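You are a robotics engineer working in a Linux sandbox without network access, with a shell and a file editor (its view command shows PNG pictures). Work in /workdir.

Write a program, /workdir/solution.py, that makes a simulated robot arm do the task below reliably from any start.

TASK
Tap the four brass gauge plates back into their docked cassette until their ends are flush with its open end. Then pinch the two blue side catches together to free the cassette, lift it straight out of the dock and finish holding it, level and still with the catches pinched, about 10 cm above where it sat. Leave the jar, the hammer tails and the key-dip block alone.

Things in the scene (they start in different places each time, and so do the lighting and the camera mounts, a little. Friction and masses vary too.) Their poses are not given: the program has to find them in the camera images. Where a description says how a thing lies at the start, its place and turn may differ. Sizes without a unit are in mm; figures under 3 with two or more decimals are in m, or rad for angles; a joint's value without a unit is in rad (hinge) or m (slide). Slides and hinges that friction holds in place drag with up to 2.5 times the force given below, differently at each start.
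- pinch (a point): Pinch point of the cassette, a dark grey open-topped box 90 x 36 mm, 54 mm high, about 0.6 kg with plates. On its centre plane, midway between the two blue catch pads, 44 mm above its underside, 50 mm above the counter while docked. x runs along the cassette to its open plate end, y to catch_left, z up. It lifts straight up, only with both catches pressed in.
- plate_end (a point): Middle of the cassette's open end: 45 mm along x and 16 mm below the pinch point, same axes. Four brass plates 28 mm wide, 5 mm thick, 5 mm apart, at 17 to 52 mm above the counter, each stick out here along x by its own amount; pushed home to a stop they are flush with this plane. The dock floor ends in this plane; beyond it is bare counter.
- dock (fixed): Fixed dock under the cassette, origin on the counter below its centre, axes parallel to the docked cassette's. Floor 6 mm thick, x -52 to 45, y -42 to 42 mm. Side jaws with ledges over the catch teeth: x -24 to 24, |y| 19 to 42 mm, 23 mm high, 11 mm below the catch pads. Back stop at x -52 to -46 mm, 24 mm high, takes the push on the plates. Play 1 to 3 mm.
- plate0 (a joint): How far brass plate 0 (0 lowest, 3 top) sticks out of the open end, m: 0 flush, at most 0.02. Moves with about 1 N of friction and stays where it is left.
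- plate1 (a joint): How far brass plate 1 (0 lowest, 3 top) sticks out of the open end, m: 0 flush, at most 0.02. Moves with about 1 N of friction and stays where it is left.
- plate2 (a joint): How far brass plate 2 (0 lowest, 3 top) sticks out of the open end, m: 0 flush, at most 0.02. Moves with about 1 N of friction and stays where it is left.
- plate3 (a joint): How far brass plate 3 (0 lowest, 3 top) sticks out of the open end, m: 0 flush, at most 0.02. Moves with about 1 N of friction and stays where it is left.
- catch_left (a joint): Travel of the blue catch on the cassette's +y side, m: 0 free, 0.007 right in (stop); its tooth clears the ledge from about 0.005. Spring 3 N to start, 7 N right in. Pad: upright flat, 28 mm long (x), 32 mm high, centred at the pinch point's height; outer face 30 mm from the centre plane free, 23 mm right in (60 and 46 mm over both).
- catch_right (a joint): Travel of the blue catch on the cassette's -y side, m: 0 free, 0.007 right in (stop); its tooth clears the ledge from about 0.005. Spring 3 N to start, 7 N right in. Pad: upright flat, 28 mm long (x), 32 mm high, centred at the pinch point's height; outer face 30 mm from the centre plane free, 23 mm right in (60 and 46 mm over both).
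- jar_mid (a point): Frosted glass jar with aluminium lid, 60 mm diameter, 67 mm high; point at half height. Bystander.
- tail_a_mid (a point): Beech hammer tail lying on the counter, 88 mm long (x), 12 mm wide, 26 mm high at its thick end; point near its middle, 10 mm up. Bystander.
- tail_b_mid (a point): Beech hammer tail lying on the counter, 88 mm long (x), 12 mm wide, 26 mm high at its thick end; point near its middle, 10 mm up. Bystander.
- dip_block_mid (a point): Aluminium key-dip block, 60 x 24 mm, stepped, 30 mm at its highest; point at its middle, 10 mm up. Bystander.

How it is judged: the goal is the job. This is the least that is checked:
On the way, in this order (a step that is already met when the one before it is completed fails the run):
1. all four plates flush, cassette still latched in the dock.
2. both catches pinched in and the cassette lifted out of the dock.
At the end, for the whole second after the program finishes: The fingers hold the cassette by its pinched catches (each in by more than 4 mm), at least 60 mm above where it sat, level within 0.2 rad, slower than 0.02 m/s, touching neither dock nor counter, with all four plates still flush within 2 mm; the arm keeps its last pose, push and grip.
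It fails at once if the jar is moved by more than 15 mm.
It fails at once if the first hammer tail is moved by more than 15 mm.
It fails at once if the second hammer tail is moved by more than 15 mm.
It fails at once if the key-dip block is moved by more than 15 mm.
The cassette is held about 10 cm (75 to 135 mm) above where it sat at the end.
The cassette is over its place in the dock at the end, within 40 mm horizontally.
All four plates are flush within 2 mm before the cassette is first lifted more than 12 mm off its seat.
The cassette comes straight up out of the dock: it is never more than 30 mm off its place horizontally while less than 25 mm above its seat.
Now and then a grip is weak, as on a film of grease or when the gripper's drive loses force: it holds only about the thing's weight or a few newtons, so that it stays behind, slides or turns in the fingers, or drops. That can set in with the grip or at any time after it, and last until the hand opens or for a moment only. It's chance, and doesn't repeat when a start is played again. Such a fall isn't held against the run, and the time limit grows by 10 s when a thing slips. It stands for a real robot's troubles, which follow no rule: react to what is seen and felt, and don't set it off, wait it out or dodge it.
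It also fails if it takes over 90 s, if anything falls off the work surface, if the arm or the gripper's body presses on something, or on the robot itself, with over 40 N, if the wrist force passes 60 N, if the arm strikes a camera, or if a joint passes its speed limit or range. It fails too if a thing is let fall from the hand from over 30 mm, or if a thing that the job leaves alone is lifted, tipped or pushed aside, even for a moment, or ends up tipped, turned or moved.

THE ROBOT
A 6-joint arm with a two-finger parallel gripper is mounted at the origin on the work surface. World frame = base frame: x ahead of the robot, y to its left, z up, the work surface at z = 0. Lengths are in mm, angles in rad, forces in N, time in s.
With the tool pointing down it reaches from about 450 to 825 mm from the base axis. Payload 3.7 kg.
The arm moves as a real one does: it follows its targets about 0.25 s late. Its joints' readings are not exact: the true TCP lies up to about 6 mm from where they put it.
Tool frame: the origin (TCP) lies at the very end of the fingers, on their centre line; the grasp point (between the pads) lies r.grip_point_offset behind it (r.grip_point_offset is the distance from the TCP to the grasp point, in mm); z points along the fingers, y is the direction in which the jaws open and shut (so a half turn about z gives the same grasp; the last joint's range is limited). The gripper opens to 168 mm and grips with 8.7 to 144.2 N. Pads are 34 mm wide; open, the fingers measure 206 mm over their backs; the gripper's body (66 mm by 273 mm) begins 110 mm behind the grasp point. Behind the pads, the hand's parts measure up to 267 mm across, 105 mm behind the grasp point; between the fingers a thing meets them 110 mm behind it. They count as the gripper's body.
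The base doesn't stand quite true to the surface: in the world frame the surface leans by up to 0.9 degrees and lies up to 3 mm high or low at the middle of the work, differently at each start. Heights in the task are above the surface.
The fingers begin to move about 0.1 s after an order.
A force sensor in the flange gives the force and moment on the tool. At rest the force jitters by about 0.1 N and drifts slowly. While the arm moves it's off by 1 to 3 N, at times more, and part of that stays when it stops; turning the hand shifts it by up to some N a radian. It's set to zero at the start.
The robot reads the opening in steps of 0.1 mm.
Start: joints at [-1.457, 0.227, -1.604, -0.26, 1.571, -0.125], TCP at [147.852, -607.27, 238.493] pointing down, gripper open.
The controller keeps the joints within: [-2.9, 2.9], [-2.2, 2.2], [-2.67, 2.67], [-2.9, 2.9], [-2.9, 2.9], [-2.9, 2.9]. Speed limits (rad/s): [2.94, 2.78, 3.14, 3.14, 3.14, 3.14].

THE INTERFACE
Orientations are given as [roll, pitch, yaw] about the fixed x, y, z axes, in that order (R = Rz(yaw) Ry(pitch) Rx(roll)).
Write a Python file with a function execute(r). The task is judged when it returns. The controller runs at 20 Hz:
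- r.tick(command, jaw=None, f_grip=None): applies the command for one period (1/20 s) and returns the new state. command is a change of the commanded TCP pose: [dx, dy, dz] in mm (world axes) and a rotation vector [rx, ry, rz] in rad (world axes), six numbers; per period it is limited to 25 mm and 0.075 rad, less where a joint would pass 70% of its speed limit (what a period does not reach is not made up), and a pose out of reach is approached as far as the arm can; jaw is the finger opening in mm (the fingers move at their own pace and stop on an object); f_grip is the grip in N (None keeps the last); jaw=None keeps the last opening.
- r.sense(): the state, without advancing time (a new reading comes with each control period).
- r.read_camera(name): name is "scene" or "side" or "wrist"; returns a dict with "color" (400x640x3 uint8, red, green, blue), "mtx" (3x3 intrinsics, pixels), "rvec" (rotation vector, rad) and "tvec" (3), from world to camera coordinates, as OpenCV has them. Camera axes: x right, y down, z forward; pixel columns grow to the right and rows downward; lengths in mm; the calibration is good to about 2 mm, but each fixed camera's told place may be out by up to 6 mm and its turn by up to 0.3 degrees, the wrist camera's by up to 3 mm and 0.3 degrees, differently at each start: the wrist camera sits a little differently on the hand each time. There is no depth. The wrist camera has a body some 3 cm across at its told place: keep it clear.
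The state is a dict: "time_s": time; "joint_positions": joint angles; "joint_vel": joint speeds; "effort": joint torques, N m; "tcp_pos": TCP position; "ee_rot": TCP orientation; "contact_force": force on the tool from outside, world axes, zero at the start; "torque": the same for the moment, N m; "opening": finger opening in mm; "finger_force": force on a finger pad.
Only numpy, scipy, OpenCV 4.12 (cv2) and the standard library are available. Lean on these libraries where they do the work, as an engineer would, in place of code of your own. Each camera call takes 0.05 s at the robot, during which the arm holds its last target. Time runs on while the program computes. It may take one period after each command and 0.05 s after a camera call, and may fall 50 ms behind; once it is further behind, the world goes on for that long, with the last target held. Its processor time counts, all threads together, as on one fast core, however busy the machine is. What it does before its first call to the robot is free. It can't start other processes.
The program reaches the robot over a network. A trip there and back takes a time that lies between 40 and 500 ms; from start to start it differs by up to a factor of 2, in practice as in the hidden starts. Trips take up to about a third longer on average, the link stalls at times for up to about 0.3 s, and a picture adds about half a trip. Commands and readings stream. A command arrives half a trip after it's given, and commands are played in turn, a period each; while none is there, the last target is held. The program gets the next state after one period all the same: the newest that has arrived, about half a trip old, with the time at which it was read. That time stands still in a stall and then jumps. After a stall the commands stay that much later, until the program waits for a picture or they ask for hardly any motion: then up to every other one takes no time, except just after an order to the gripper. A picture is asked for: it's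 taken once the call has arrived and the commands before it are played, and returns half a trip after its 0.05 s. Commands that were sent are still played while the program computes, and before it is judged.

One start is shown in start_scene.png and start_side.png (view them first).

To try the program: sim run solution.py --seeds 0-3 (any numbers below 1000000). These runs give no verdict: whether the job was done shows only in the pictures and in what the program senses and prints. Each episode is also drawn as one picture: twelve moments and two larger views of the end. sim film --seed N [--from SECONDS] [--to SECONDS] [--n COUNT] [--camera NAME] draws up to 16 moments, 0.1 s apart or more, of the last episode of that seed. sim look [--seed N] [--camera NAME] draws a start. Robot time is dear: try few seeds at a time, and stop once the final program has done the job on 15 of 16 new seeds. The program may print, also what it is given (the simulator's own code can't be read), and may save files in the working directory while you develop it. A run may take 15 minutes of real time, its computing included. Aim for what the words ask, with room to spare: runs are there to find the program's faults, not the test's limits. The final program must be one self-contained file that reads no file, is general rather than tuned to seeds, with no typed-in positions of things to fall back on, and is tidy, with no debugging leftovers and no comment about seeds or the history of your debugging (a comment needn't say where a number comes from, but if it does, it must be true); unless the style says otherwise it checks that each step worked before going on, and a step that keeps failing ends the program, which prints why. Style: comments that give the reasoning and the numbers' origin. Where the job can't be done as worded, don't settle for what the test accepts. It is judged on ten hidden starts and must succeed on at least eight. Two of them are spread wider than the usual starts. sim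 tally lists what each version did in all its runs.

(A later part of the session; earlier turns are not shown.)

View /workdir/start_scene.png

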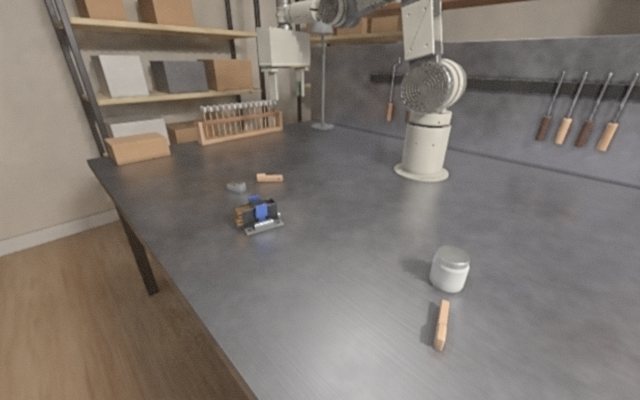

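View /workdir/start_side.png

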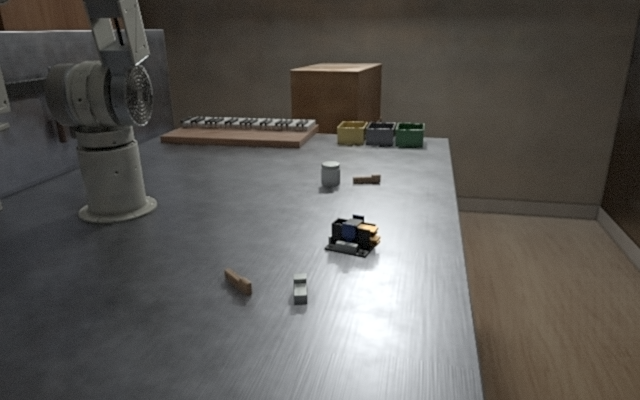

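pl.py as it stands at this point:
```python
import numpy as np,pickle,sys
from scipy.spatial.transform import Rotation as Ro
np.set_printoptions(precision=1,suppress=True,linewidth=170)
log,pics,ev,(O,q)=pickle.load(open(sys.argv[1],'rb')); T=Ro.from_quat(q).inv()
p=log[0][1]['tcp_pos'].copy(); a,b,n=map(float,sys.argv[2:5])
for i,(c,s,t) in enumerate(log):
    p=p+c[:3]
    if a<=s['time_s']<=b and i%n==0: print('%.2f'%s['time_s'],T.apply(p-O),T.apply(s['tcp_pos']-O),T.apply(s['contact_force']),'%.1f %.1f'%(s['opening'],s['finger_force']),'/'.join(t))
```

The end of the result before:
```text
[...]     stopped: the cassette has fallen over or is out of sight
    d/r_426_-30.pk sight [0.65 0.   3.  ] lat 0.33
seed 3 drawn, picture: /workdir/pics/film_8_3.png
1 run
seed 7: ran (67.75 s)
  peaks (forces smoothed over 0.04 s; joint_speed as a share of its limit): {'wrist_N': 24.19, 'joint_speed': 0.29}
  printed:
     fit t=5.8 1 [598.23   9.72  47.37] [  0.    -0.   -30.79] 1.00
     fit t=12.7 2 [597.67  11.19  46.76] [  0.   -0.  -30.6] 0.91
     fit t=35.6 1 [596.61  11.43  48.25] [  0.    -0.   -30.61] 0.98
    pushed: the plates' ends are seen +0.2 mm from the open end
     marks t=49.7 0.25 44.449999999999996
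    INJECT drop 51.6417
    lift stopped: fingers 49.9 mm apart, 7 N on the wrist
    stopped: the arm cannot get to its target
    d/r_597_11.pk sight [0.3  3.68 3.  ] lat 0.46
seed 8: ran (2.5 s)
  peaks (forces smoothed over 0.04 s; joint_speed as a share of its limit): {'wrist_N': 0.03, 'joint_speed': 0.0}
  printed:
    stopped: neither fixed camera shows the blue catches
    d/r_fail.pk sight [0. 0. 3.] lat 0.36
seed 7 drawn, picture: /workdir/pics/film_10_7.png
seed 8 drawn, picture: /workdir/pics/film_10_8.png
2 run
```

View /workdir/pics/film_8_3.png

View /workdir/pics/film_10_7.png

View /workdir/pics/film_10_8.png

```bash
cd /workdir; python3 pl.py d/r_597_11.pk 5 68 6
```

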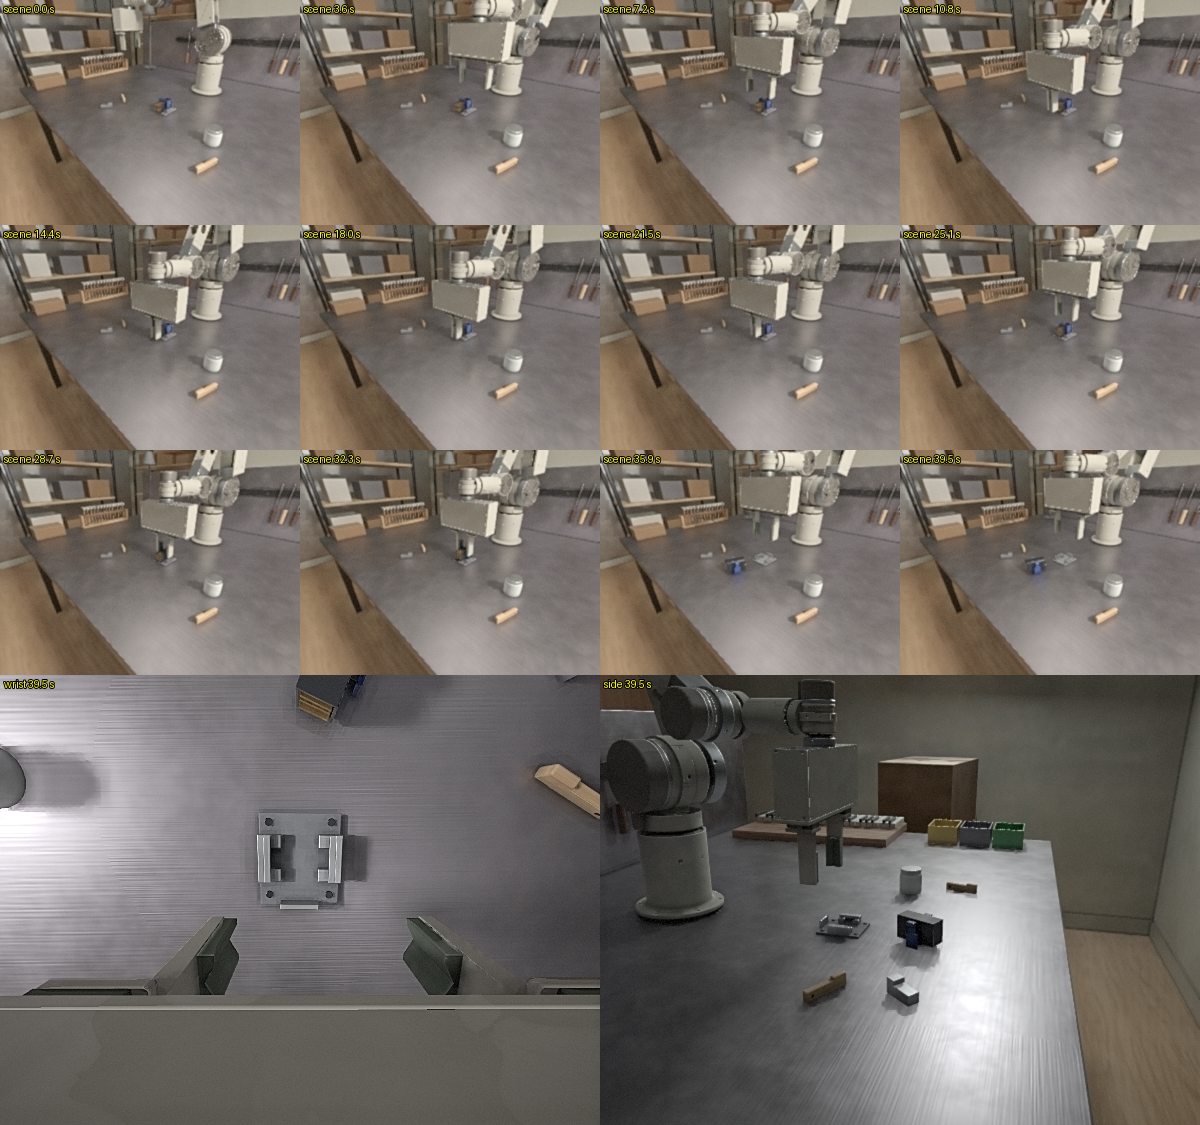

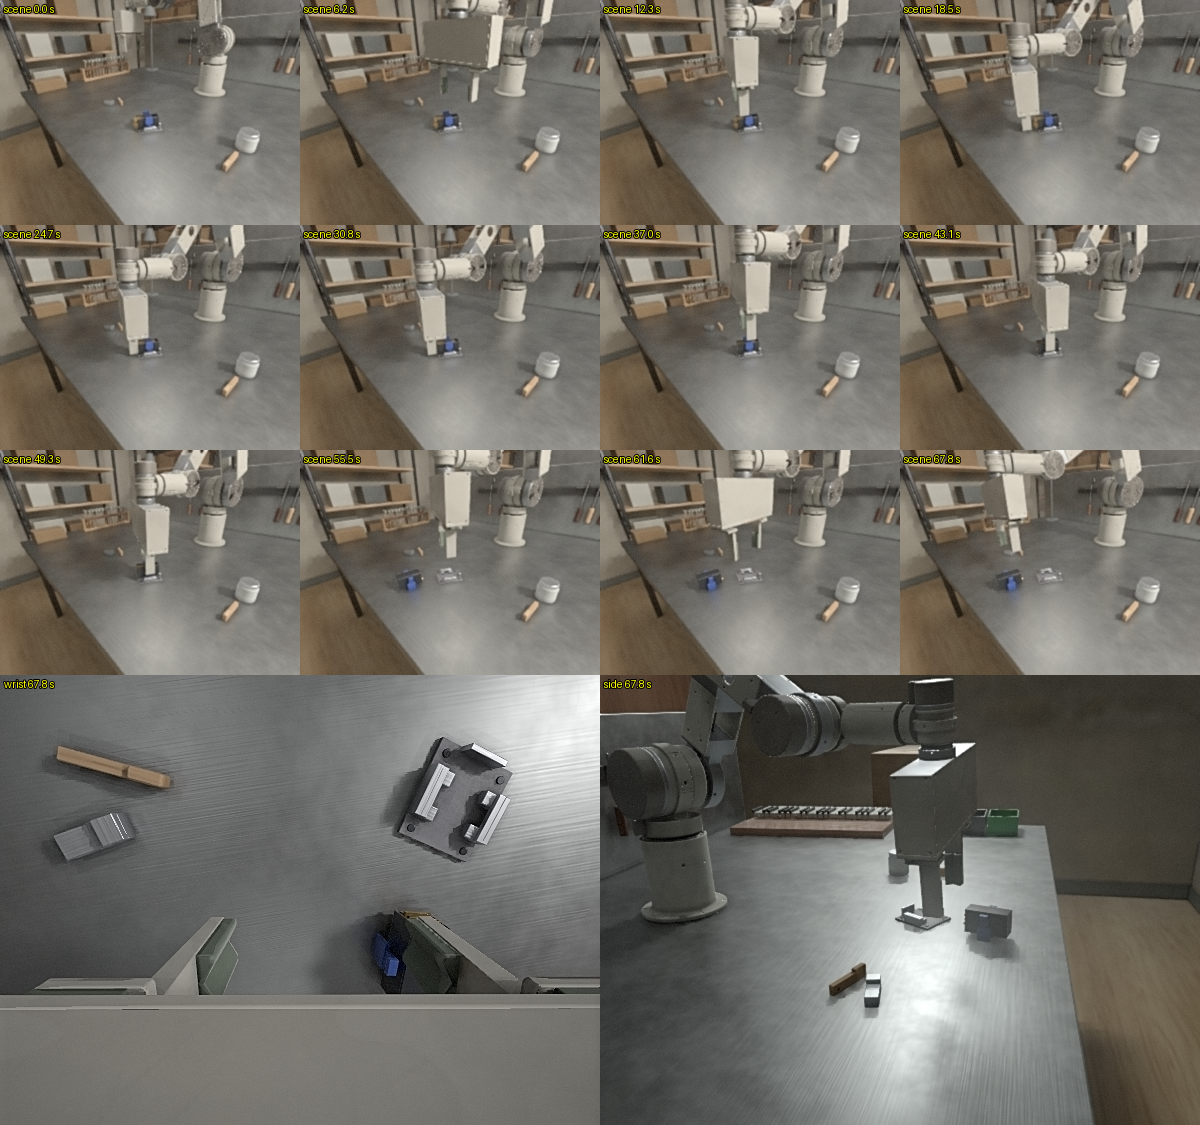

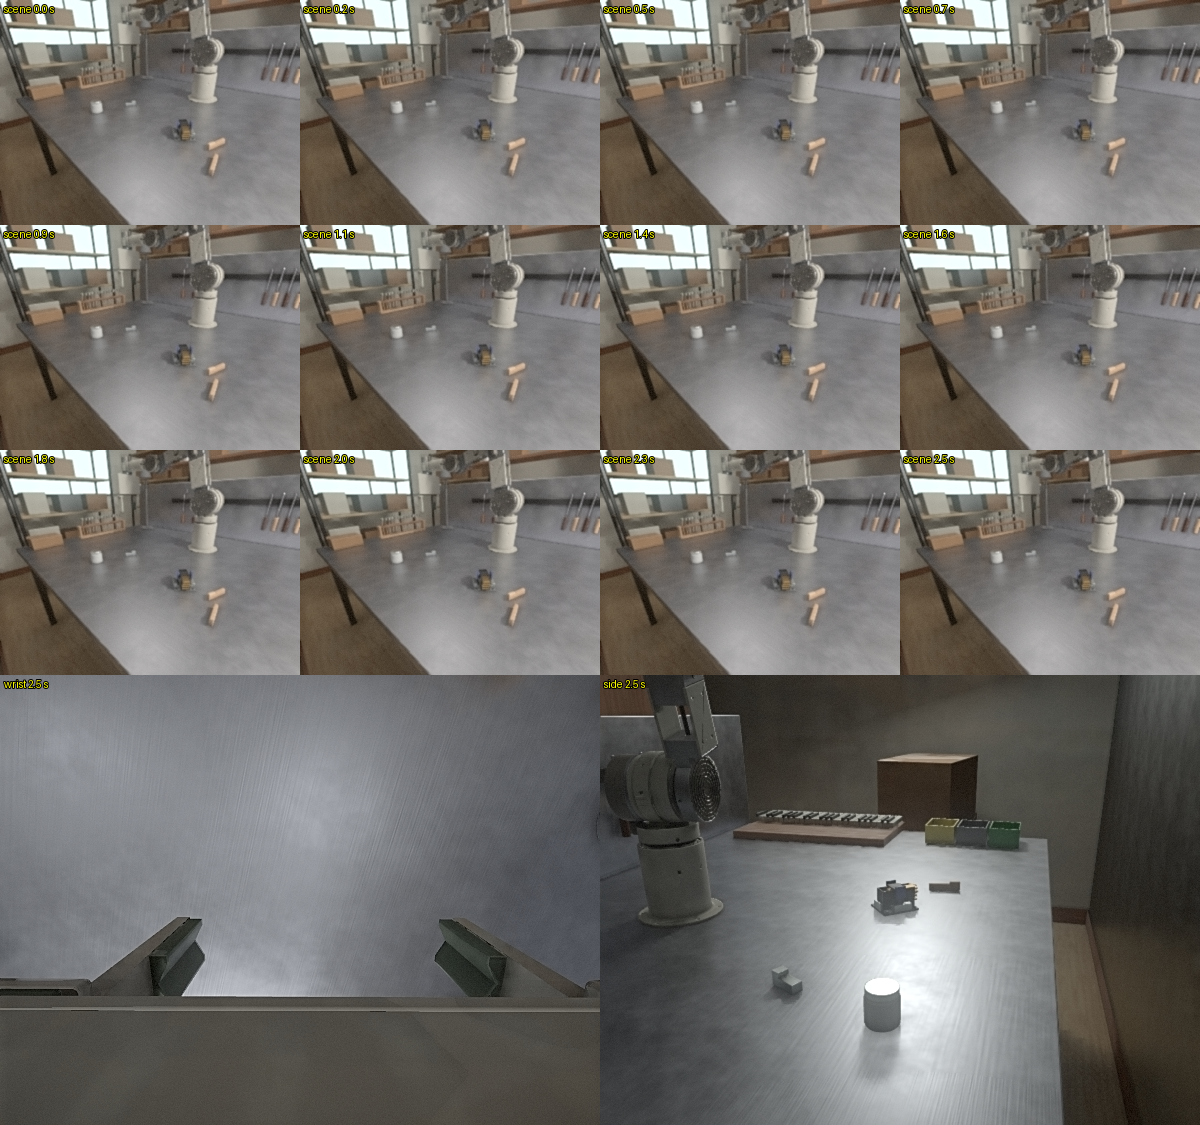

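```text
5.00 [-40.1   7.6  90.3] [-40.2   2.5  90.8] [-2.6 -0.7  0.4] 120.0 0.0 main/find_cassette/swing/settle
5.93 [-40.1   7.1  89.2] [-40.3   2.5  90.8] [-2.7 -0.9  0.3] 120.0 0.0 find_cassette/look_from/move/follow
6.20 [-39.8   0.1  75.1] [-40.2   2.5  90.8] [-2.4 -0.6  0.3] 120.0 0.0 find_cassette/look_from/move/follow
6.53 [-39.5 -10.   54.5] [-40.5   1.9  88.4] [-3.1 -0.4  0.9] 120.0 0.0 find_cassette/look_from/move/follow
6.82 [-39.3 -15.8  42.9] [-40.1  -4.2  76.1] [-1.9 -0.3  0.9] 120.0 0.0 find_cassette/look_from/move/follow
7.08 [-39.3 -15.9  42.6] [-40.  -12.6  59.1] [-2.4 -0.4  0.6] 120.0 0.0 find_cassette/look_from/move/settle
7.41 [-39.3 -15.9  42.6] [-40.1 -19.4  45.4] [-2.1 -0.1  0.2] 120.0 0.0 find_cassette/look_from/move/settle
7.72 [-39.3 -15.9  42.6] [-39.5 -20.6  43.8] [-1.6  0.7  0.2] 120.0 0.0 find_cassette/look_from/move/settle
8.03 [-39.3 -15.9  42.6] [-39.5 -21.   43.3] [-1.4  0.3  0.4] 120.0 0.0 find_cassette/look_from/move/settle
8.30 [-39.3 -15.9  42.6] [-39.5 -21.   43.2] [-1.8  0.3  0.1] 120.0 0.0 find_cassette/look_from/move/settle
8.63 [-39.3 -15.9  42.6] [-39.5 -21.   43.2] [-1.3  0.6  0.5] 120.0 0.0 find_cassette/look_from/move/settle
9.55 [-39.3 -15.9  42.6] [-39.5 -21.   43.2] [-1.5  0.3  0.5] 120.0 0.0 main/find_cassette/look_from/look
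9.82 [  9.4 -16.1  42.6] [-39.5 -21.   43.2] [-1.6  0.5  0.5] 120.0 0.0 find_cassette/look_from/move/follow
10.12 [ 25.7 -16.1  42.6] [-36.1 -21.   43.3] [-3.4  0.4 -0.7] 120.0 0.0 find_cassette/look_from/move/settle
10.37 [ 25.7 -16.1  42.6] [ -3.6 -20.8  43.5] [-2.3 -0.2  0. ] 120.0 0.0 find_cassette/look_from/move/settle
10.75 [ 25.7 -16.1  42.6] [ 22.6 -21.3  43.3] [-2. -0. -0.] 120.0 0.0 find_cassette/look_from/move/settle
11.02 [ 25.7 -16.1  42.6] [ 25.  -21.2  43.5] [-1.9  0.7 -0.2] 120.0 0.0 find_cassette/look_from/move/settle
11.33 [ 25.7 -16.1  42.6] [ 25.5 -21.3  43.3] [-1.7  0.1  0.1] 120.0 0.0 find_cassette/look_from/move/settle
11.63 [ 25.7 -16.1  42.6] [ 25.5 -21.3  43.2] [-1.4  0.1 -0. ] 120.0 0.0 find_cassette/look_from/move/settle
11.93 [ 25.7 -16.1  42.6] [ 25.5 -21.3  43.2] [-1.3  0.6 -0. ] 120.0 0.0 find_cassette/look_from/move/settle
12.88 [ 33.3 -14.3  42.3] [ 25.5 -21.3  43.2] [-1.4  0.6  0. ] 120.0 0.0 make_flush/push_plates/move/follow
13.17 [88.8 -0.5 40.1] [ 25.5 -21.3  43.2] [-1.6  0.5  0.4] 120.0 0.0 make_flush/push_plates/move/follow
13.47 [90.7 -0.  40. ] [ 38.7 -17.7  44. ] [-2.5 -0.4 -0.5] 85.2 0.0 make_flush/push_plates/move/settle
13.77 [90.7 -0.  40. ] [77.2 -8.6 39.7] [-0.2  0.  -0.3] 38.4 0.0 make_flush/push_plates/move/settle
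14.02 [90.7 -0.  40. ] [87.8 -5.8 40.7] [-1.4 -0.  -0.4] 2.5 0.0 make_flush/push_plates/move/settle
14.38 [90.7 -0.  40. ] [90.3 -5.2 40.8] [-1.8 -0.  -0.2] 0.5 0.0 make_flush/push_plates/move/settle
14.64 [90.7 -0.  40. ] [90.5 -5.1 40.7] [-1.8 -0.2 -0.3] 0.5 0.0 make_flush/push_plates/move/settle
14.98 [90.7 -0.  40. ] [90.6 -5.1 40.6] [-1.5 -0.3 -0.2] 0.5 0.0 make_flush/push_plates/move/settle
15.22 [90.7 -0.  39.8] [90.6 -5.1 40.6] [-1.5 -0.1 -0.3] 0.5 0.0 desc/descend/move/follow
15.55 [90.7 -0.  29.3] [90.6 -5.1 40.6] [-1.4 -0.2  0.1] 0.5 0.0 desc/descend/move/follow
15.87 [90.7 -0.   7.3] [90.8 -5.  39.8] [-2.5 -0.   0.3] 0.5 0.0 desc/descend/move/follow
16.17 [ 90.7  -0.  -17.3] [90.9 -5.  31.9] [-3.1  0.2  1.6] 0.5 0.0 desc/descend/move/follow
16.48 [ 90.7  -0.  -34.4] [90.6 -5.1 11.5] [-1.1 -0.2  0.3] 0.5 0.0 desc/descend/move/follow
16.77 [ 90.7  -0.  -38. ] [ 90.5  -5.1 -12. ] [-1.2  0.4 -0.6] 0.5 0.0 desc/descend/move/settle
17.08 [ 90.7  -0.  -38. ] [ 90.4  -5.1 -30.3] [-1.4  0.7 -0.5] 0.5 0.0 desc/descend/move/settle
17.36 [ 90.7  -0.  -38. ] [ 90.7  -5.1 -35.9] [-1.7  0.1  0.2] 0.5 0.0 desc/descend/move/settle
17.68 [ 90.7  -0.  -38. ] [ 90.7  -5.1 -37. ] [-1.3 -0.2  0.3] 0.5 0.0 desc/descend/move/settle
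17.97 [ 90.7  -0.  -38. ] [ 90.6  -5.1 -37.3] [-1.5  0.4  0.1] 0.5 0.0 desc/descend/move/settle
18.27 [ 90.7  -0.  -38. ] [ 90.6  -5.1 -37.4] [-1.8  0.   0.5] 0.5 0.0 desc/descend/move/settle
18.50 [ 90.7  -0.  -38. ] [ 90.6  -5.1 -37.4] [-1.4  0.1  0.3] 0.5 0.0 desc/descend/move/settle
18.87 [ 90.7  -0.  -38. ] [ 90.6  -5.1 -37.4] [-1.6  0.7  0.3] 0.5 0.0 make_flush/push_plates/tare/hold
19.18 [ 87.  -0. -38.] [ 90.6  -5.1 -37.4] [-1.8  0.5  0.2] 0.5 0.0 make_flush/push_plates/move/follow
19.48 [ 76.4  -0.  -38. ] [ 90.3  -5.2 -37.7] [-1.5  0.4  0.2] 0.5 0.0 make_flush/push_plates/move/follow
19.77 [ 68.4  -0.  -38. ] [ 85.7  -5.8 -38. ] [-1.6 -0.3 -0.4] 0.5 0.0 make_flush/push_plates/move/follow
20.07 [ 67.7  -0.  -38. ] [ 76.8  -5.2 -37.2] [ 0.9  0.7 -0.5] 0.5 1.0 make_flush/push_plates/move/settle
20.38 [ 67.7  -0.  -38. ] [ 70.4  -5.5 -36.8] [ 5.   0.4 -2.4] 0.5 3.2 make_flush/push_plates/move/settle
20.68 [ 67.7  -0.  -38. ] [ 68.6  -5.5 -36.9] [ 4.7  0.4 -1.4] 0.5 3.2 make_flush/push_plates/move/settle
20.98 [ 67.7  -0.  -38. ] [ 68.4  -5.5 -37. ] [ 5.1  0.4 -1.7] 0.5 3.2 make_flush/push_plates/move/settle
21.28 [ 67.7  -0.  -38. ] [ 68.3  -5.5 -37. ] [ 5.2  0.3 -1.8] 0.5 3.2 make_flush/push_plates/move/settle
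21.57 [ 67.7  -0.  -38. ] [ 68.3  -5.5 -37. ] [ 4.9  0.2 -1.4] 0.5 3.2 make_flush/push_plates/move/settle
21.88 [ 67.7  -0.  -38. ] [ 68.3  -5.5 -37. ] [ 4.9  0.4 -1.7] 0.5 3.2 make_flush/push_plates/move/settle
22.17 [ 65.8  -0.  -38. ] [ 68.3  -5.5 -37. ] [ 5.1  0.4 -1.9] 0.5 3.2 main/make_flush/push_plates/press
22.48 [ 65.7  -0.  -38. ] [ 68.   -5.6 -37. ] [ 4.9  0.4 -1.6] 0.5 3.2 main/make_flush/push_plates/press
22.77 [ 64.3  -0.  -38. ] [ 66.7  -5.5 -37. ] [ 5.2  1.1 -2.1] 0.5 3.2 main/make_flush/push_plates/press
23.07 [ 63.7  -0.  -38. ] [ 66.1  -5.5 -37. ] [ 4.8  1.1 -1.8] 0.5 3.2 main/make_flush/push_plates/press
23.37 [ 62.8  -0.  -38. ] [ 65.2  -5.5 -37. ] [ 4.9  0.8 -1.9] 0.5 3.2 main/make_flush/push_plates/press
23.68 [ 62.  -0. -38.] [ 64.4  -5.5 -37. ] [ 5.1  0.9 -2.6] 0.5 3.2 main/make_flush/push_plates/press
23.97 [ 61.2  -0.  -38. ] [ 63.5  -5.5 -37. ] [ 5.   1.  -2.4] 0.5 3.2 main/make_flush/push_plates/press
24.24 [ 60.4  -0.  -38. ] [ 62.8  -5.5 -37. ] [ 5.   0.7 -2.3] 0.5 3.2 main/make_flush/push_plates/press
24.55 [ 59.7  -0.  -38. ] [ 62.2  -5.5 -36.8] [ 6.7  0.4 -2.6] 0.5 4.2 main/make_flush/push_plates/press
24.80 [ 59.6  -0.  -38. ] [ 62.1  -5.6 -36.3] [10.   1.3 -2.8] 0.5 5.7 main/make_flush/push_plates/press
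25.15 [ 59.4  -0.  -38. ] [ 62.   -5.6 -35.7] [12.9  1.7 -2.8] 0.5 7.3 main/make_flush/push_plates/press
25.47 [ 59.4  -0.  -37.9] [ 62.   -5.7 -35.6] [14.2  2.3 -2.8] 0.5 7.8 make_flush/push_plates/rock/follow
25.77 [ 59.7  -0.  -37.7] [ 62.   -5.7 -35.4] [15.   2.1 -2.7] 0.5 8.2 make_flush/push_plates/rock/follow
26.00 [ 59.9  -0.  -37.5] [ 62.1  -5.7 -35.3] [14.9  2.1 -2.7] 0.5 8.1 make_flush/push_plates/rock/follow
26.31 [ 59.5  -0.  -37.8] [ 62.3  -5.6 -35.1] [13.8  1.9 -0.9] 0.5 7.7 make_flush/push_plates/rock/follow
26.68 [ 58.9  -0.  -38.3] [ 62.5  -5.6 -34.8] [13.9  1.7  0.1] 0.5 7.7 make_flush/push_plates/rock/follow
26.95 [ 58.7  -0.  -38.4] [ 62.2  -5.6 -34.9] [18.5  1.9 -1.3] 0.5 9.9 make_flush/push_plates/rock/follow
27.27 [ 59.   -0.  -38.2] [ 61.8  -5.8 -35. ] [20.8  2.5 -8. ] 0.5 11.0 make_flush/push_plates/rock/follow
27.56 [ 59.3  -0.  -38. ] [ 61.7  -5.9 -35.1] [21.3  3.1 -8.2] 0.5 11.3 make_flush/push_plates/rock/follow
27.86 [ 59.3  -0.  -38. ] [ 61.9  -5.8 -35.2] [16.1  1.9 -4.2] 0.5 8.6 make_flush/push_plates/rock/hold
28.16 [ 59.3  -0.  -38. ] [ 62.   -5.7 -35.3] [15.   2.1 -2.7] 0.5 8.4 make_flush/push_plates/rock/hold
28.44 [ 62.  -0. -38.] [ 62.   -5.7 -35.3] [15.4  1.9 -2.6] 0.5 8.3 make_flush/push_plates/move/follow
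28.77 [ 70.  -0. -38.] [ 62.   -5.7 -35.3] [15.2  1.7 -2.2] 0.5 8.3 make_flush/push_plates/move/settle
29.08 [ 70.  -0. -38.] [ 62.5  -5.1 -36.4] [-1.8  0.4  0.6] 0.5 0.0 make_flush/push_plates/move/settle
29.37 [ 70.  -0. -38.] [ 68.   -5.  -37.7] [-1.5  0.  -0.2] 0.5 0.0 make_flush/push_plates/move/settle
29.68 [ 70.  -0. -38.] [ 69.6  -5.1 -37.3] [-2.2  0.5  0. ] 0.5 0.0 make_flush/push_plates/move/settle
29.97 [ 70.  -0. -38.] [ 69.8  -5.1 -37.4] [-2.4  0.2  0. ] 0.5 0.0 make_flush/push_plates/move/settle
30.22 [ 70.  -0. -38.] [ 69.8  -5.1 -37.4] [-2.  -0.  -0.4] 0.5 0.0 make_flush/push_plates/move/settle
30.50 [ 70.  -0. -38.] [ 69.8  -5.1 -37.4] [-1.9  0.3 -0.2] 0.5 0.0 make_flush/push_plates/move/settle
30.84 [ 70.   -0.  -24.5] [ 69.8  -5.1 -37.4] [-2.   0.1 -0.1] 0.5 0.0 make_flush/push_plates/move/follow
31.18 [70.  -0.  33.8] [ 69.8  -5.2 -37.5] [-1.9  0.1  0.4] 0.5 0.0 make_flush/push_plates/move/follow
31.47 [70. -0. 40.] [ 68.5  -5.6 -27.4] [-1.4  0.6 -2.4] 0.5 0.0 make_flush/push_plates/move/settle
31.78 [70. -0. 40.] [71.8 -4.4 23.7] [-1.9  0.3  1.3] 0.5 0.0 make_flush/push_plates/move/settle
32.07 [70. -0. 40.] [69.8 -5.1 36.9] [-2.  -0.   0.2] 0.5 0.0 make_flush/push_plates/move/settle
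32.37 [42.4 -3.8 40. ] [69.6 -5.2 39.5] [-2.1  0.3  0.1] 0.5 0.0 make_flush/look_from/move/follow
32.68 [-22.2 -12.6  40. ] [69.1 -5.4 40.6] [-0.9  0.5  0.5] 13.7 0.0 make_flush/look_from/move/follow
32.98 [-40.5 -15.1  40. ] [ 39.2 -10.   40. ] [-1.   1.6 -0.7] 59.9 0.0 make_flush/look_from/move/settle
33.28 [-40.5 -15.1  40. ] [-14.1 -16.4  42.2] [-2.3 -0.2 -0.7] 83.8 0.0 make_flush/look_from/move/settle
33.58 [-40.5 -15.1  40. ] [-36.2 -19.6  41.2] [-1.8  0.3 -0.2] 83.9 0.0 make_flush/look_from/move/settle
33.83 [-40.5 -15.1  40. ] [-39.8 -20.2  40.2] [-1.5 -0.4  0.6] 83.9 0.0 make_flush/look_from/move/settle
34.17 [-40.5 -15.1  40. ] [-40.5 -20.2  40.5] [-1.1  0.   0.2] 83.9 0.0 make_flush/look_from/move/settle
34.48 [-40.5 -15.1  40. ] [-40.6 -20.2  40.5] [-1.5  0.2 -0.2] 83.9 0.0 make_flush/look_from/move/settle
34.77 [-40.5 -15.1  40. ] [-40.7 -20.2  40.6] [-1.2  0.1  0.4] 83.9 0.0 make_flush/look_from/move/settle
35.68 [-40.5 -15.1  40. ] [-40.7 -20.2  40.6] [-1.5  0.   0. ] 83.9 0.0 main/pinch/set_jaws
36.04 [ 0. -0. 40.] [-40.7 -20.2  40.6] [-1.4  0.   0. ] 83.9 0.0 main/pinch/move/follow
36.37 [ 0. -0. 40.] [-38.1 -19.1  41.4] [-3.4 -0.  -0.7] 83.9 0.0 main/pinch/move/settle
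36.63 [ 0. -0. 40.] [-12.7  -8.9  40.4] [-1.2 -0.5 -0.3] 83.9 0.0 main/pinch/move/settle
36.93 [ 0. -0. 40.] [-2.1 -5.6 41. ] [-1.6  0.8  0.3] 83.9 0.0 main/pinch/move/settle
37.24 [ 0. -0. 40.] [-0.5 -5.2 40.8] [-1.8 -0.   0. ] 83.9 0.0 main/pinch/move/settle
37.57 [ 0. -0. 40.] [-0.2 -5.1 40.6] [-2.   0.   0.1] 83.9 0.0 main/pinch/move/settle
37.85 [ 0. -0. 40.] [-0.2 -5.1 40.6] [-1.9  0.   0.1] 83.9 0.0 main/pinch/move/settle
38.14 [ 0.  -0.  38.8] [-0.2 -5.1 40.6] [-1.5 -0.   0. ] 83.9 0.0 desc/descend/move/follow
38.41 [ 0.  -0.  23.1] [-0.2 -5.1 40.6] [-1.7  0.1  0.1] 83.9 0.0 desc/descend/move/follow
38.76 [ 0. -0. -1.] [ 0.6 -4.8 39.5] [-1.1  0.5  1.3] 83.9 0.0 desc/descend/move/follow
39.06 [  0.   -0.  -16.8] [ 0.1 -5.  25. ] [-0.9  0.8  0.4] 83.9 0.0 desc/descend/move/follow
39.36 [  0.  -0. -18.] [-0.3 -5.2  2.6] [-3.   0.5  0.7] 83.9 0.0 desc/descend/move/settle
39.65 [  0.  -0. -18.] [ -0.4  -5.2 -12.9] [-2.1 -0.1  0.6] 83.9 0.0 desc/descend/move/settle
39.96 [  0.  -0. -18.] [  0.1  -5.  -16.3] [-2.2 -0.3  0.6] 83.9 0.0 desc/descend/move/settle
40.27 [  0.  -0. -18.] [ -0.1  -5.1 -17.2] [-1.7  0.1  0.6] 83.9 0.0 desc/descend/move/settle
40.57 [  0.  -0. -18.] [ -0.2  -5.1 -17.4] [-1.5  0.4  0.2] 83.9 0.0 desc/descend/move/settle
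40.85 [  0.  -0. -18.] [ -0.2  -5.1 -17.4] [-1.6  0.1  0.5] 83.9 0.0 desc/descend/move/settle
41.16 [  0.  -0. -18.] [ -0.2  -5.1 -17.4] [-1.6  0.1  0.5] 83.9 0.0 desc/descend/move/settle
41.47 [  0.  -0. -18.] [ -0.1  -5.1 -17.4] [-1.6  0.   0.4] 83.9 0.0 main/pinch/wait_jaws
41.74 [  0.  -0. -18.] [ -0.2  -5.2 -17.4] [-1.7  0.3  0.4] 83.9 0.0 main/pinch/wait_jaws
42.04 [  0.  -0. -18.] [ -0.1  -4.8 -17.3] [-1.1  5.2  0.4] 62.1 2.4 main/pinch/wait_jaws
42.34 [  0.  -0. -18.] [ -0.4  -2.1 -16.7] [ 4.  14.6 -2.4] 46.4 14.0 main/pinch/hold
42.66 [  0.   2. -18.] [ -0.4  -2.1 -16.7] [ 4.5 14.4 -2.2] 46.4 14.0 main/pinch/hold
42.93 [  0.   2. -18.] [ -0.4  -2.1 -16.7] [ 4.6 14.8 -2.2] 46.4 14.0 main/pinch/hold
43.26 [  0.   2. -18.] [ -0.3  -1.6 -16.8] [ 0.8 10.1  0.8] 45.6 14.0 main/pinch/hold
43.36 [  0.   2. -18.] [ -0.3  -1.5 -16.8] [-0.2  9.4  1.5] 45.6 14.0 main/pinch/hold
43.83 [  0.    3.7 -18. ] [ -0.3  -1.5 -16.8] [-1.   8.1  2.3] 45.6 14.0 main/pinch
44.12 [  0.    3.7 -18. ] [ -0.3  -1.5 -16.9] [-1.4  8.2  2.3] 45.6 14.0 main/pinch/hold
44.44 [  0.    3.7 -18. ] [ -0.1  -1.3 -17. ] [-4.6  4.   6.6] 45.7 13.9 main/pinch/hold
44.76 [  0.    3.7 -18. ] [ -0.1  -1.2 -17.1] [-5.1  2.3  7.1] 45.6 13.9 main/pinch/hold
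45.02 [  0.    3.7 -18. ] [ -0.1  -1.2 -17.1] [-5.   2.1  7.4] 45.6 13.9 main/pinch/hold
45.32 [  0.    3.7 -18. ] [ -0.   -1.2 -17.1] [-4.9  2.7  7.4] 45.6 13.9 main/pinch
46.27 [  0.1   3.7 -17.5] [  0.3  -1.2 -16.8] [-4.   3.   8.3] 44.7 29.9 raise_clear/rises_to/move/follow
46.54 [  0.6   3.7 -11.9] [  0.3  -1.2 -16.8] [-4.   2.8  7.9] 44.7 29.9 raise_clear/rises_to/move/follow
46.86 [ 1.   3.7 -8. ] [  0.1  -1.2 -16.7] [0.1 5.5 1.1] 44.6 30.0 raise_clear/rises_to/move/follow
47.13 [ 1.   3.7 -8. ] [ -0.4  -1.4 -13.7] [ 4.1  6.9 -8.7] 44.4 30.0 raise_clear/rises_to/move/settle
47.48 [ 1.   3.7 -8. ] [-0.3 -1.4 -9.7] [ 2.7  4.9 -7.6] 44.4 30.0 raise_clear/rises_to/move/settle
47.77 [ 1.   3.7 -8. ] [-0.3 -1.4 -9.2] [ 3.2  5.2 -7.8] 44.4 30.0 raise_clear/rises_to/move/settle
48.06 [ 1.   3.7 -8. ] [-0.4 -1.4 -9.2] [ 2.9  5.2 -7.9] 44.4 30.0 raise_clear/rises_to/move/settle
48.34 [ 1.   3.7 -8. ] [-0.3 -1.4 -9.1] [ 2.9  5.2 -8. ] 44.4 30.0 raise_clear/rises_to/move/settle
48.67 [ 1.   3.7 -8. ] [-0.3 -1.4 -9.1] [ 2.8  5.6 -7.9] 44.4 30.0 raise_clear/rises_to/move/settle
49.66 [ 1.   3.7 -8. ] [-0.3 -1.4 -9.1] [ 3.2  5.5 -8.1] 44.4 30.0 lift/raise_clear/rises_to/look
49.97 [ 1.   3.7 -0.8] [-0.4 -1.4 -9.1] [ 2.6  5.3 -8. ] 44.4 30.0 raise_clear/rises_to/move/follow
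50.27 [ 1.   3.7 18.3] [-0.4 -1.5 -8.7] [ 3.9  5.7 -8. ] 44.4 30.0 raise_clear/rises_to/move/follow
50.54 [ 1.   3.7 43.4] [-0.4 -2.8 -2.6] [ 3.3  0.7 -7.5] 44.4 30.0 raise_clear/rises_to/move/follow
50.82 [ 1.   3.7 66.5] [ 0.4 -2.  14.8] [-1.5 -0.2 -5.7] 44.4 30.0 raise_clear/rises_to/move/follow
51.16 [ 1.   3.7 80.2] [ 1.3 -1.5 42.4] [-1.3 -0.5 -5.8] 44.4 30.0 raise_clear/rises_to/move/follow
51.44 [ 1.   3.7 82. ] [ 1.2 -1.5 62.3] [-1.6  0.5 -6.1] 44.4 30.0 raise_clear/rises_to/move/settle
51.73 [ 1.   3.7 82. ] [ 1.  -1.4 77.1] [-1.5  0.3 -6.5] 44.4 30.0 raise_clear/rises_to/move/settle
52.04 [ 1.   3.7 82. ] [ 0.7 -1.5 81.4] [-1.5  0.4 -6.1] 44.4 30.0 raise_clear/rises_to/move/settle
52.36 [ 1.   3.7 82. ] [ 0.8 -1.4 82.3] [-2.6 -0.2 -2.3] 60.1 0.1 raise_clear/put_back/lower/hold
52.62 [ 1.   3.7 81.6] [ 1.4 -1.2 83.4] [-1.4  0.1 -0.4] 60.2 0.0 put_back/lower/move/follow
52.95 [ 1.1  3.7 75.1] [ 1.4 -1.2 83.4] [-1.7 -0.  -0.6] 38.1 0.0 main/find_again/wait_jaws
53.18 [ 1.1  3.7 75.1] [ 1.1 -1.3 83. ] [-1.4  0.4 -0.2] 38.0 0.0 main/find_again/wait_jaws
53.56 [ 1.1  3.7 75.1] [ 0.6 -1.5 76.2] [-2.1  0.   0.4] 65.2 0.0 main/find_again/wait_jaws
53.86 [ 1.1  3.7 75.1] [ 0.9 -1.4 75.9] [-2.1  0.3  0.4] 93.7 0.0 main/find_again/move/follow
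54.15 [ 1.1  3.7 75.1] [ 0.9 -1.4 75.7] [-2.   0.1  0.5] 94.0 0.0 main/find_again/move/settle
54.46 [ 1.1  3.7 75.1] [ 0.9 -1.4 75.6] [-2.  -0.1  0.5] 94.0 0.0 main/find_again/move/settle
54.74 [ 1.1  3.7 75.1] [ 0.9 -1.4 75.6] [-2.2 -0.1  0.6] 94.0 0.0 main/find_again/move/settle
55.06 [ 1.1  3.7 75.1] [ 0.9 -1.4 75.6] [-1.9  0.   0.5] 94.0 0.0 main/find_again/move/settle
55.36 [ 1.1  3.7 75.1] [ 0.9 -1.4 75.6] [-1.7  0.4  0.3] 94.0 0.0 main/find_again/move/settle
55.66 [ 1.1  3.7 75.1] [ 0.9 -1.4 75.6] [-2.   0.4  0.2] 94.0 0.0 main/find_again/move/settle
55.95 [ 1.1  3.7 75.1] [ 0.9 -1.4 75.6] [-1.9 -0.   0.3] 94.0 0.0 main/find_again/set_jaws
56.26 [-39.1 -14.2  65.5] [ 0.9 -1.4 75.6] [-1.8  0.3 -0. ] 94.0 0.0 find_again/look_from/move/follow
56.56 [-41.2 -15.1  65. ] [-4.  -3.6 72.8] [0.  0.5 0.4] 113.4 0.0 find_again/look_from/move/settle
56.87 [-41.2 -15.1  65. ] [-32.3 -16.2  68.2] [-2.3  0.2  0. ] 120.0 0.0 find_again/look_from/move/settle
57.12 [-41.2 -15.1  65. ] [-39.6 -19.5  65.6] [-1.8  0.5  0.3] 120.0 0.0 find_again/look_from/move/settle
57.46 [-41.2 -15.1  65. ] [-41.1 -20.1  65.5] [-1.5  0.8  0.2] 120.0 0.0 find_again/look_from/move/settle
57.73 [-41.2 -15.1  65. ] [-41.3 -20.2  65.5] [-1.4  0.9 -0.1] 120.0 0.0 find_again/look_from/move/settle
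58.07 [-41.2 -15.1  65. ] [-41.4 -20.2  65.6] [-1.6  0.6 -0.3] 120.0 0.0 find_again/look_from/move/settle
58.93 [-41.2 -15.1  65. ] [-41.4 -20.2  65.6] [-1.3  0.7 -0.2] 120.0 0.0 main/find_again/look_from/look
59.24 [-39.9 -14.7  65. ] [-41.4 -20.2  65.6] [-1.4  0.6  0. ] 120.0 0.0 find_again/look_from/move/follow
59.57 [-36.  -13.7  65. ] [-41.4 -20.2  65.6] [-1.6  0.2  0.5] 120.0 0.0 find_again/look_from/move/follow
59.83 [-29.6 -12.   65. ] [-40.1 -19.6  65.9] [-1.7 -0.1  0. ] 120.0 0.0 find_again/look_from/move/follow
60.13 [-21.   -9.6  65. ] [-36.6 -18.5  65.6] [-1.8 -0.3  0.4] 120.0 0.0 find_again/look_from/move/follow
60.42 [-10.4  -6.8  65. ] [-30.9 -17.1  65.6] [-2.2  1.2  0.2] 120.0 0.0 find_again/look_from/move/follow
60.77 [ 1.7 -3.6 65. ] [-21.8 -14.6  65.6] [-1.5  1.3  0.7] 120.0 0.0 find_again/look_from/move/follow
61.02 [15.  0. 65.] [-15.7 -13.   65.4] [-1.3  0.2 -0.3] 120.0 0.0 find_again/look_from/move/follow
61.36 [29.   3.8 65. ] [ -4.8 -10.   65.6] [-0.8 -0.7  0.2] 120.0 0.0 find_again/look_from/move/follow
61.66 [43.2  7.6 65. ] [ 7.6 -6.7 65.6] [ 0.2 -0.5  0.1] 120.0 0.0 find_again/look_from/move/follow
61.97 [57.1 11.3 65. ] [21.5 -3.  65.5] [ 0.5 -0.2  0.1] 120.0 0.0 find_again/look_from/move/follow
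62.26 [70.2 14.8 65. ] [35.2  0.7 65.5] [ 1.2 -1.7 -0.6] 120.0 0.0 find_again/look_from/move/follow
62.56 [82.1 18.  65. ] [49.3  4.4 65.4] [ 1.5 -2.   0. ] 120.0 0.0 find_again/look_from/move/follow
62.83 [92.4 20.8 65. ] [61.3  7.7 65.4] [ 0.9 -2.7 -1.2] 120.0 0.0 find_again/look_from/move/follow
63.17 [100.7  23.   65. ] [75.7 11.5 65.4] [ 0.4 -2.9 -0.2] 120.0 0.0 find_again/look_from/move/follow
63.45 [106.7  24.6  65. ] [90.8  1.5 65. ] [-0.5 -2.3  0.4] 120.0 0.0 find_again/look_from/move/follow
63.77 [110.1  25.5  65. ] [115.  -38.9  65.6] [ 1.3 -1.1  0.5] 120.0 0.0 find_again/look_from/move/follow
64.07 [111.1  25.8  65. ] [130.3 -71.9  65.5] [ 1.2 -3.3 -1. ] 120.0 0.0 find_again/look_from/move/settle
64.28 [111.1  25.8  65. ] [137.7 -89.6  65.7] [-0.1 -4.3 -0.9] 120.0 0.0 find_again/look_from/move/settle
64.66 [111.1  25.8  65. ] [ 143.9 -105.5   65.9] [-0.3 -4.4  0. ] 120.0 0.0 find_again/look_from/move/settle
64.96 [111.1  25.8  65. ] [ 144.5 -107.6   65.7] [ 0.4 -3.8 -0.4] 120.0 0.0 find_again/look_from/move/settle
65.24 [111.1  25.8  65. ] [ 144.6 -108.2   65.7] [-0.  -3.7 -0.4] 120.0 0.0 find_again/look_from/move/settle
65.57 [111.1  25.8  65. ] [ 144.6 -108.3   65.6] [ 0.7 -3.6 -0.5] 120.0 0.0 find_again/look_from/move/settle
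65.87 [111.1  25.8  65. ] [ 144.6 -108.4   65.7] [-0.  -3.6 -0.1] 120.0 0.0 find_again/look_from/move/settle
```

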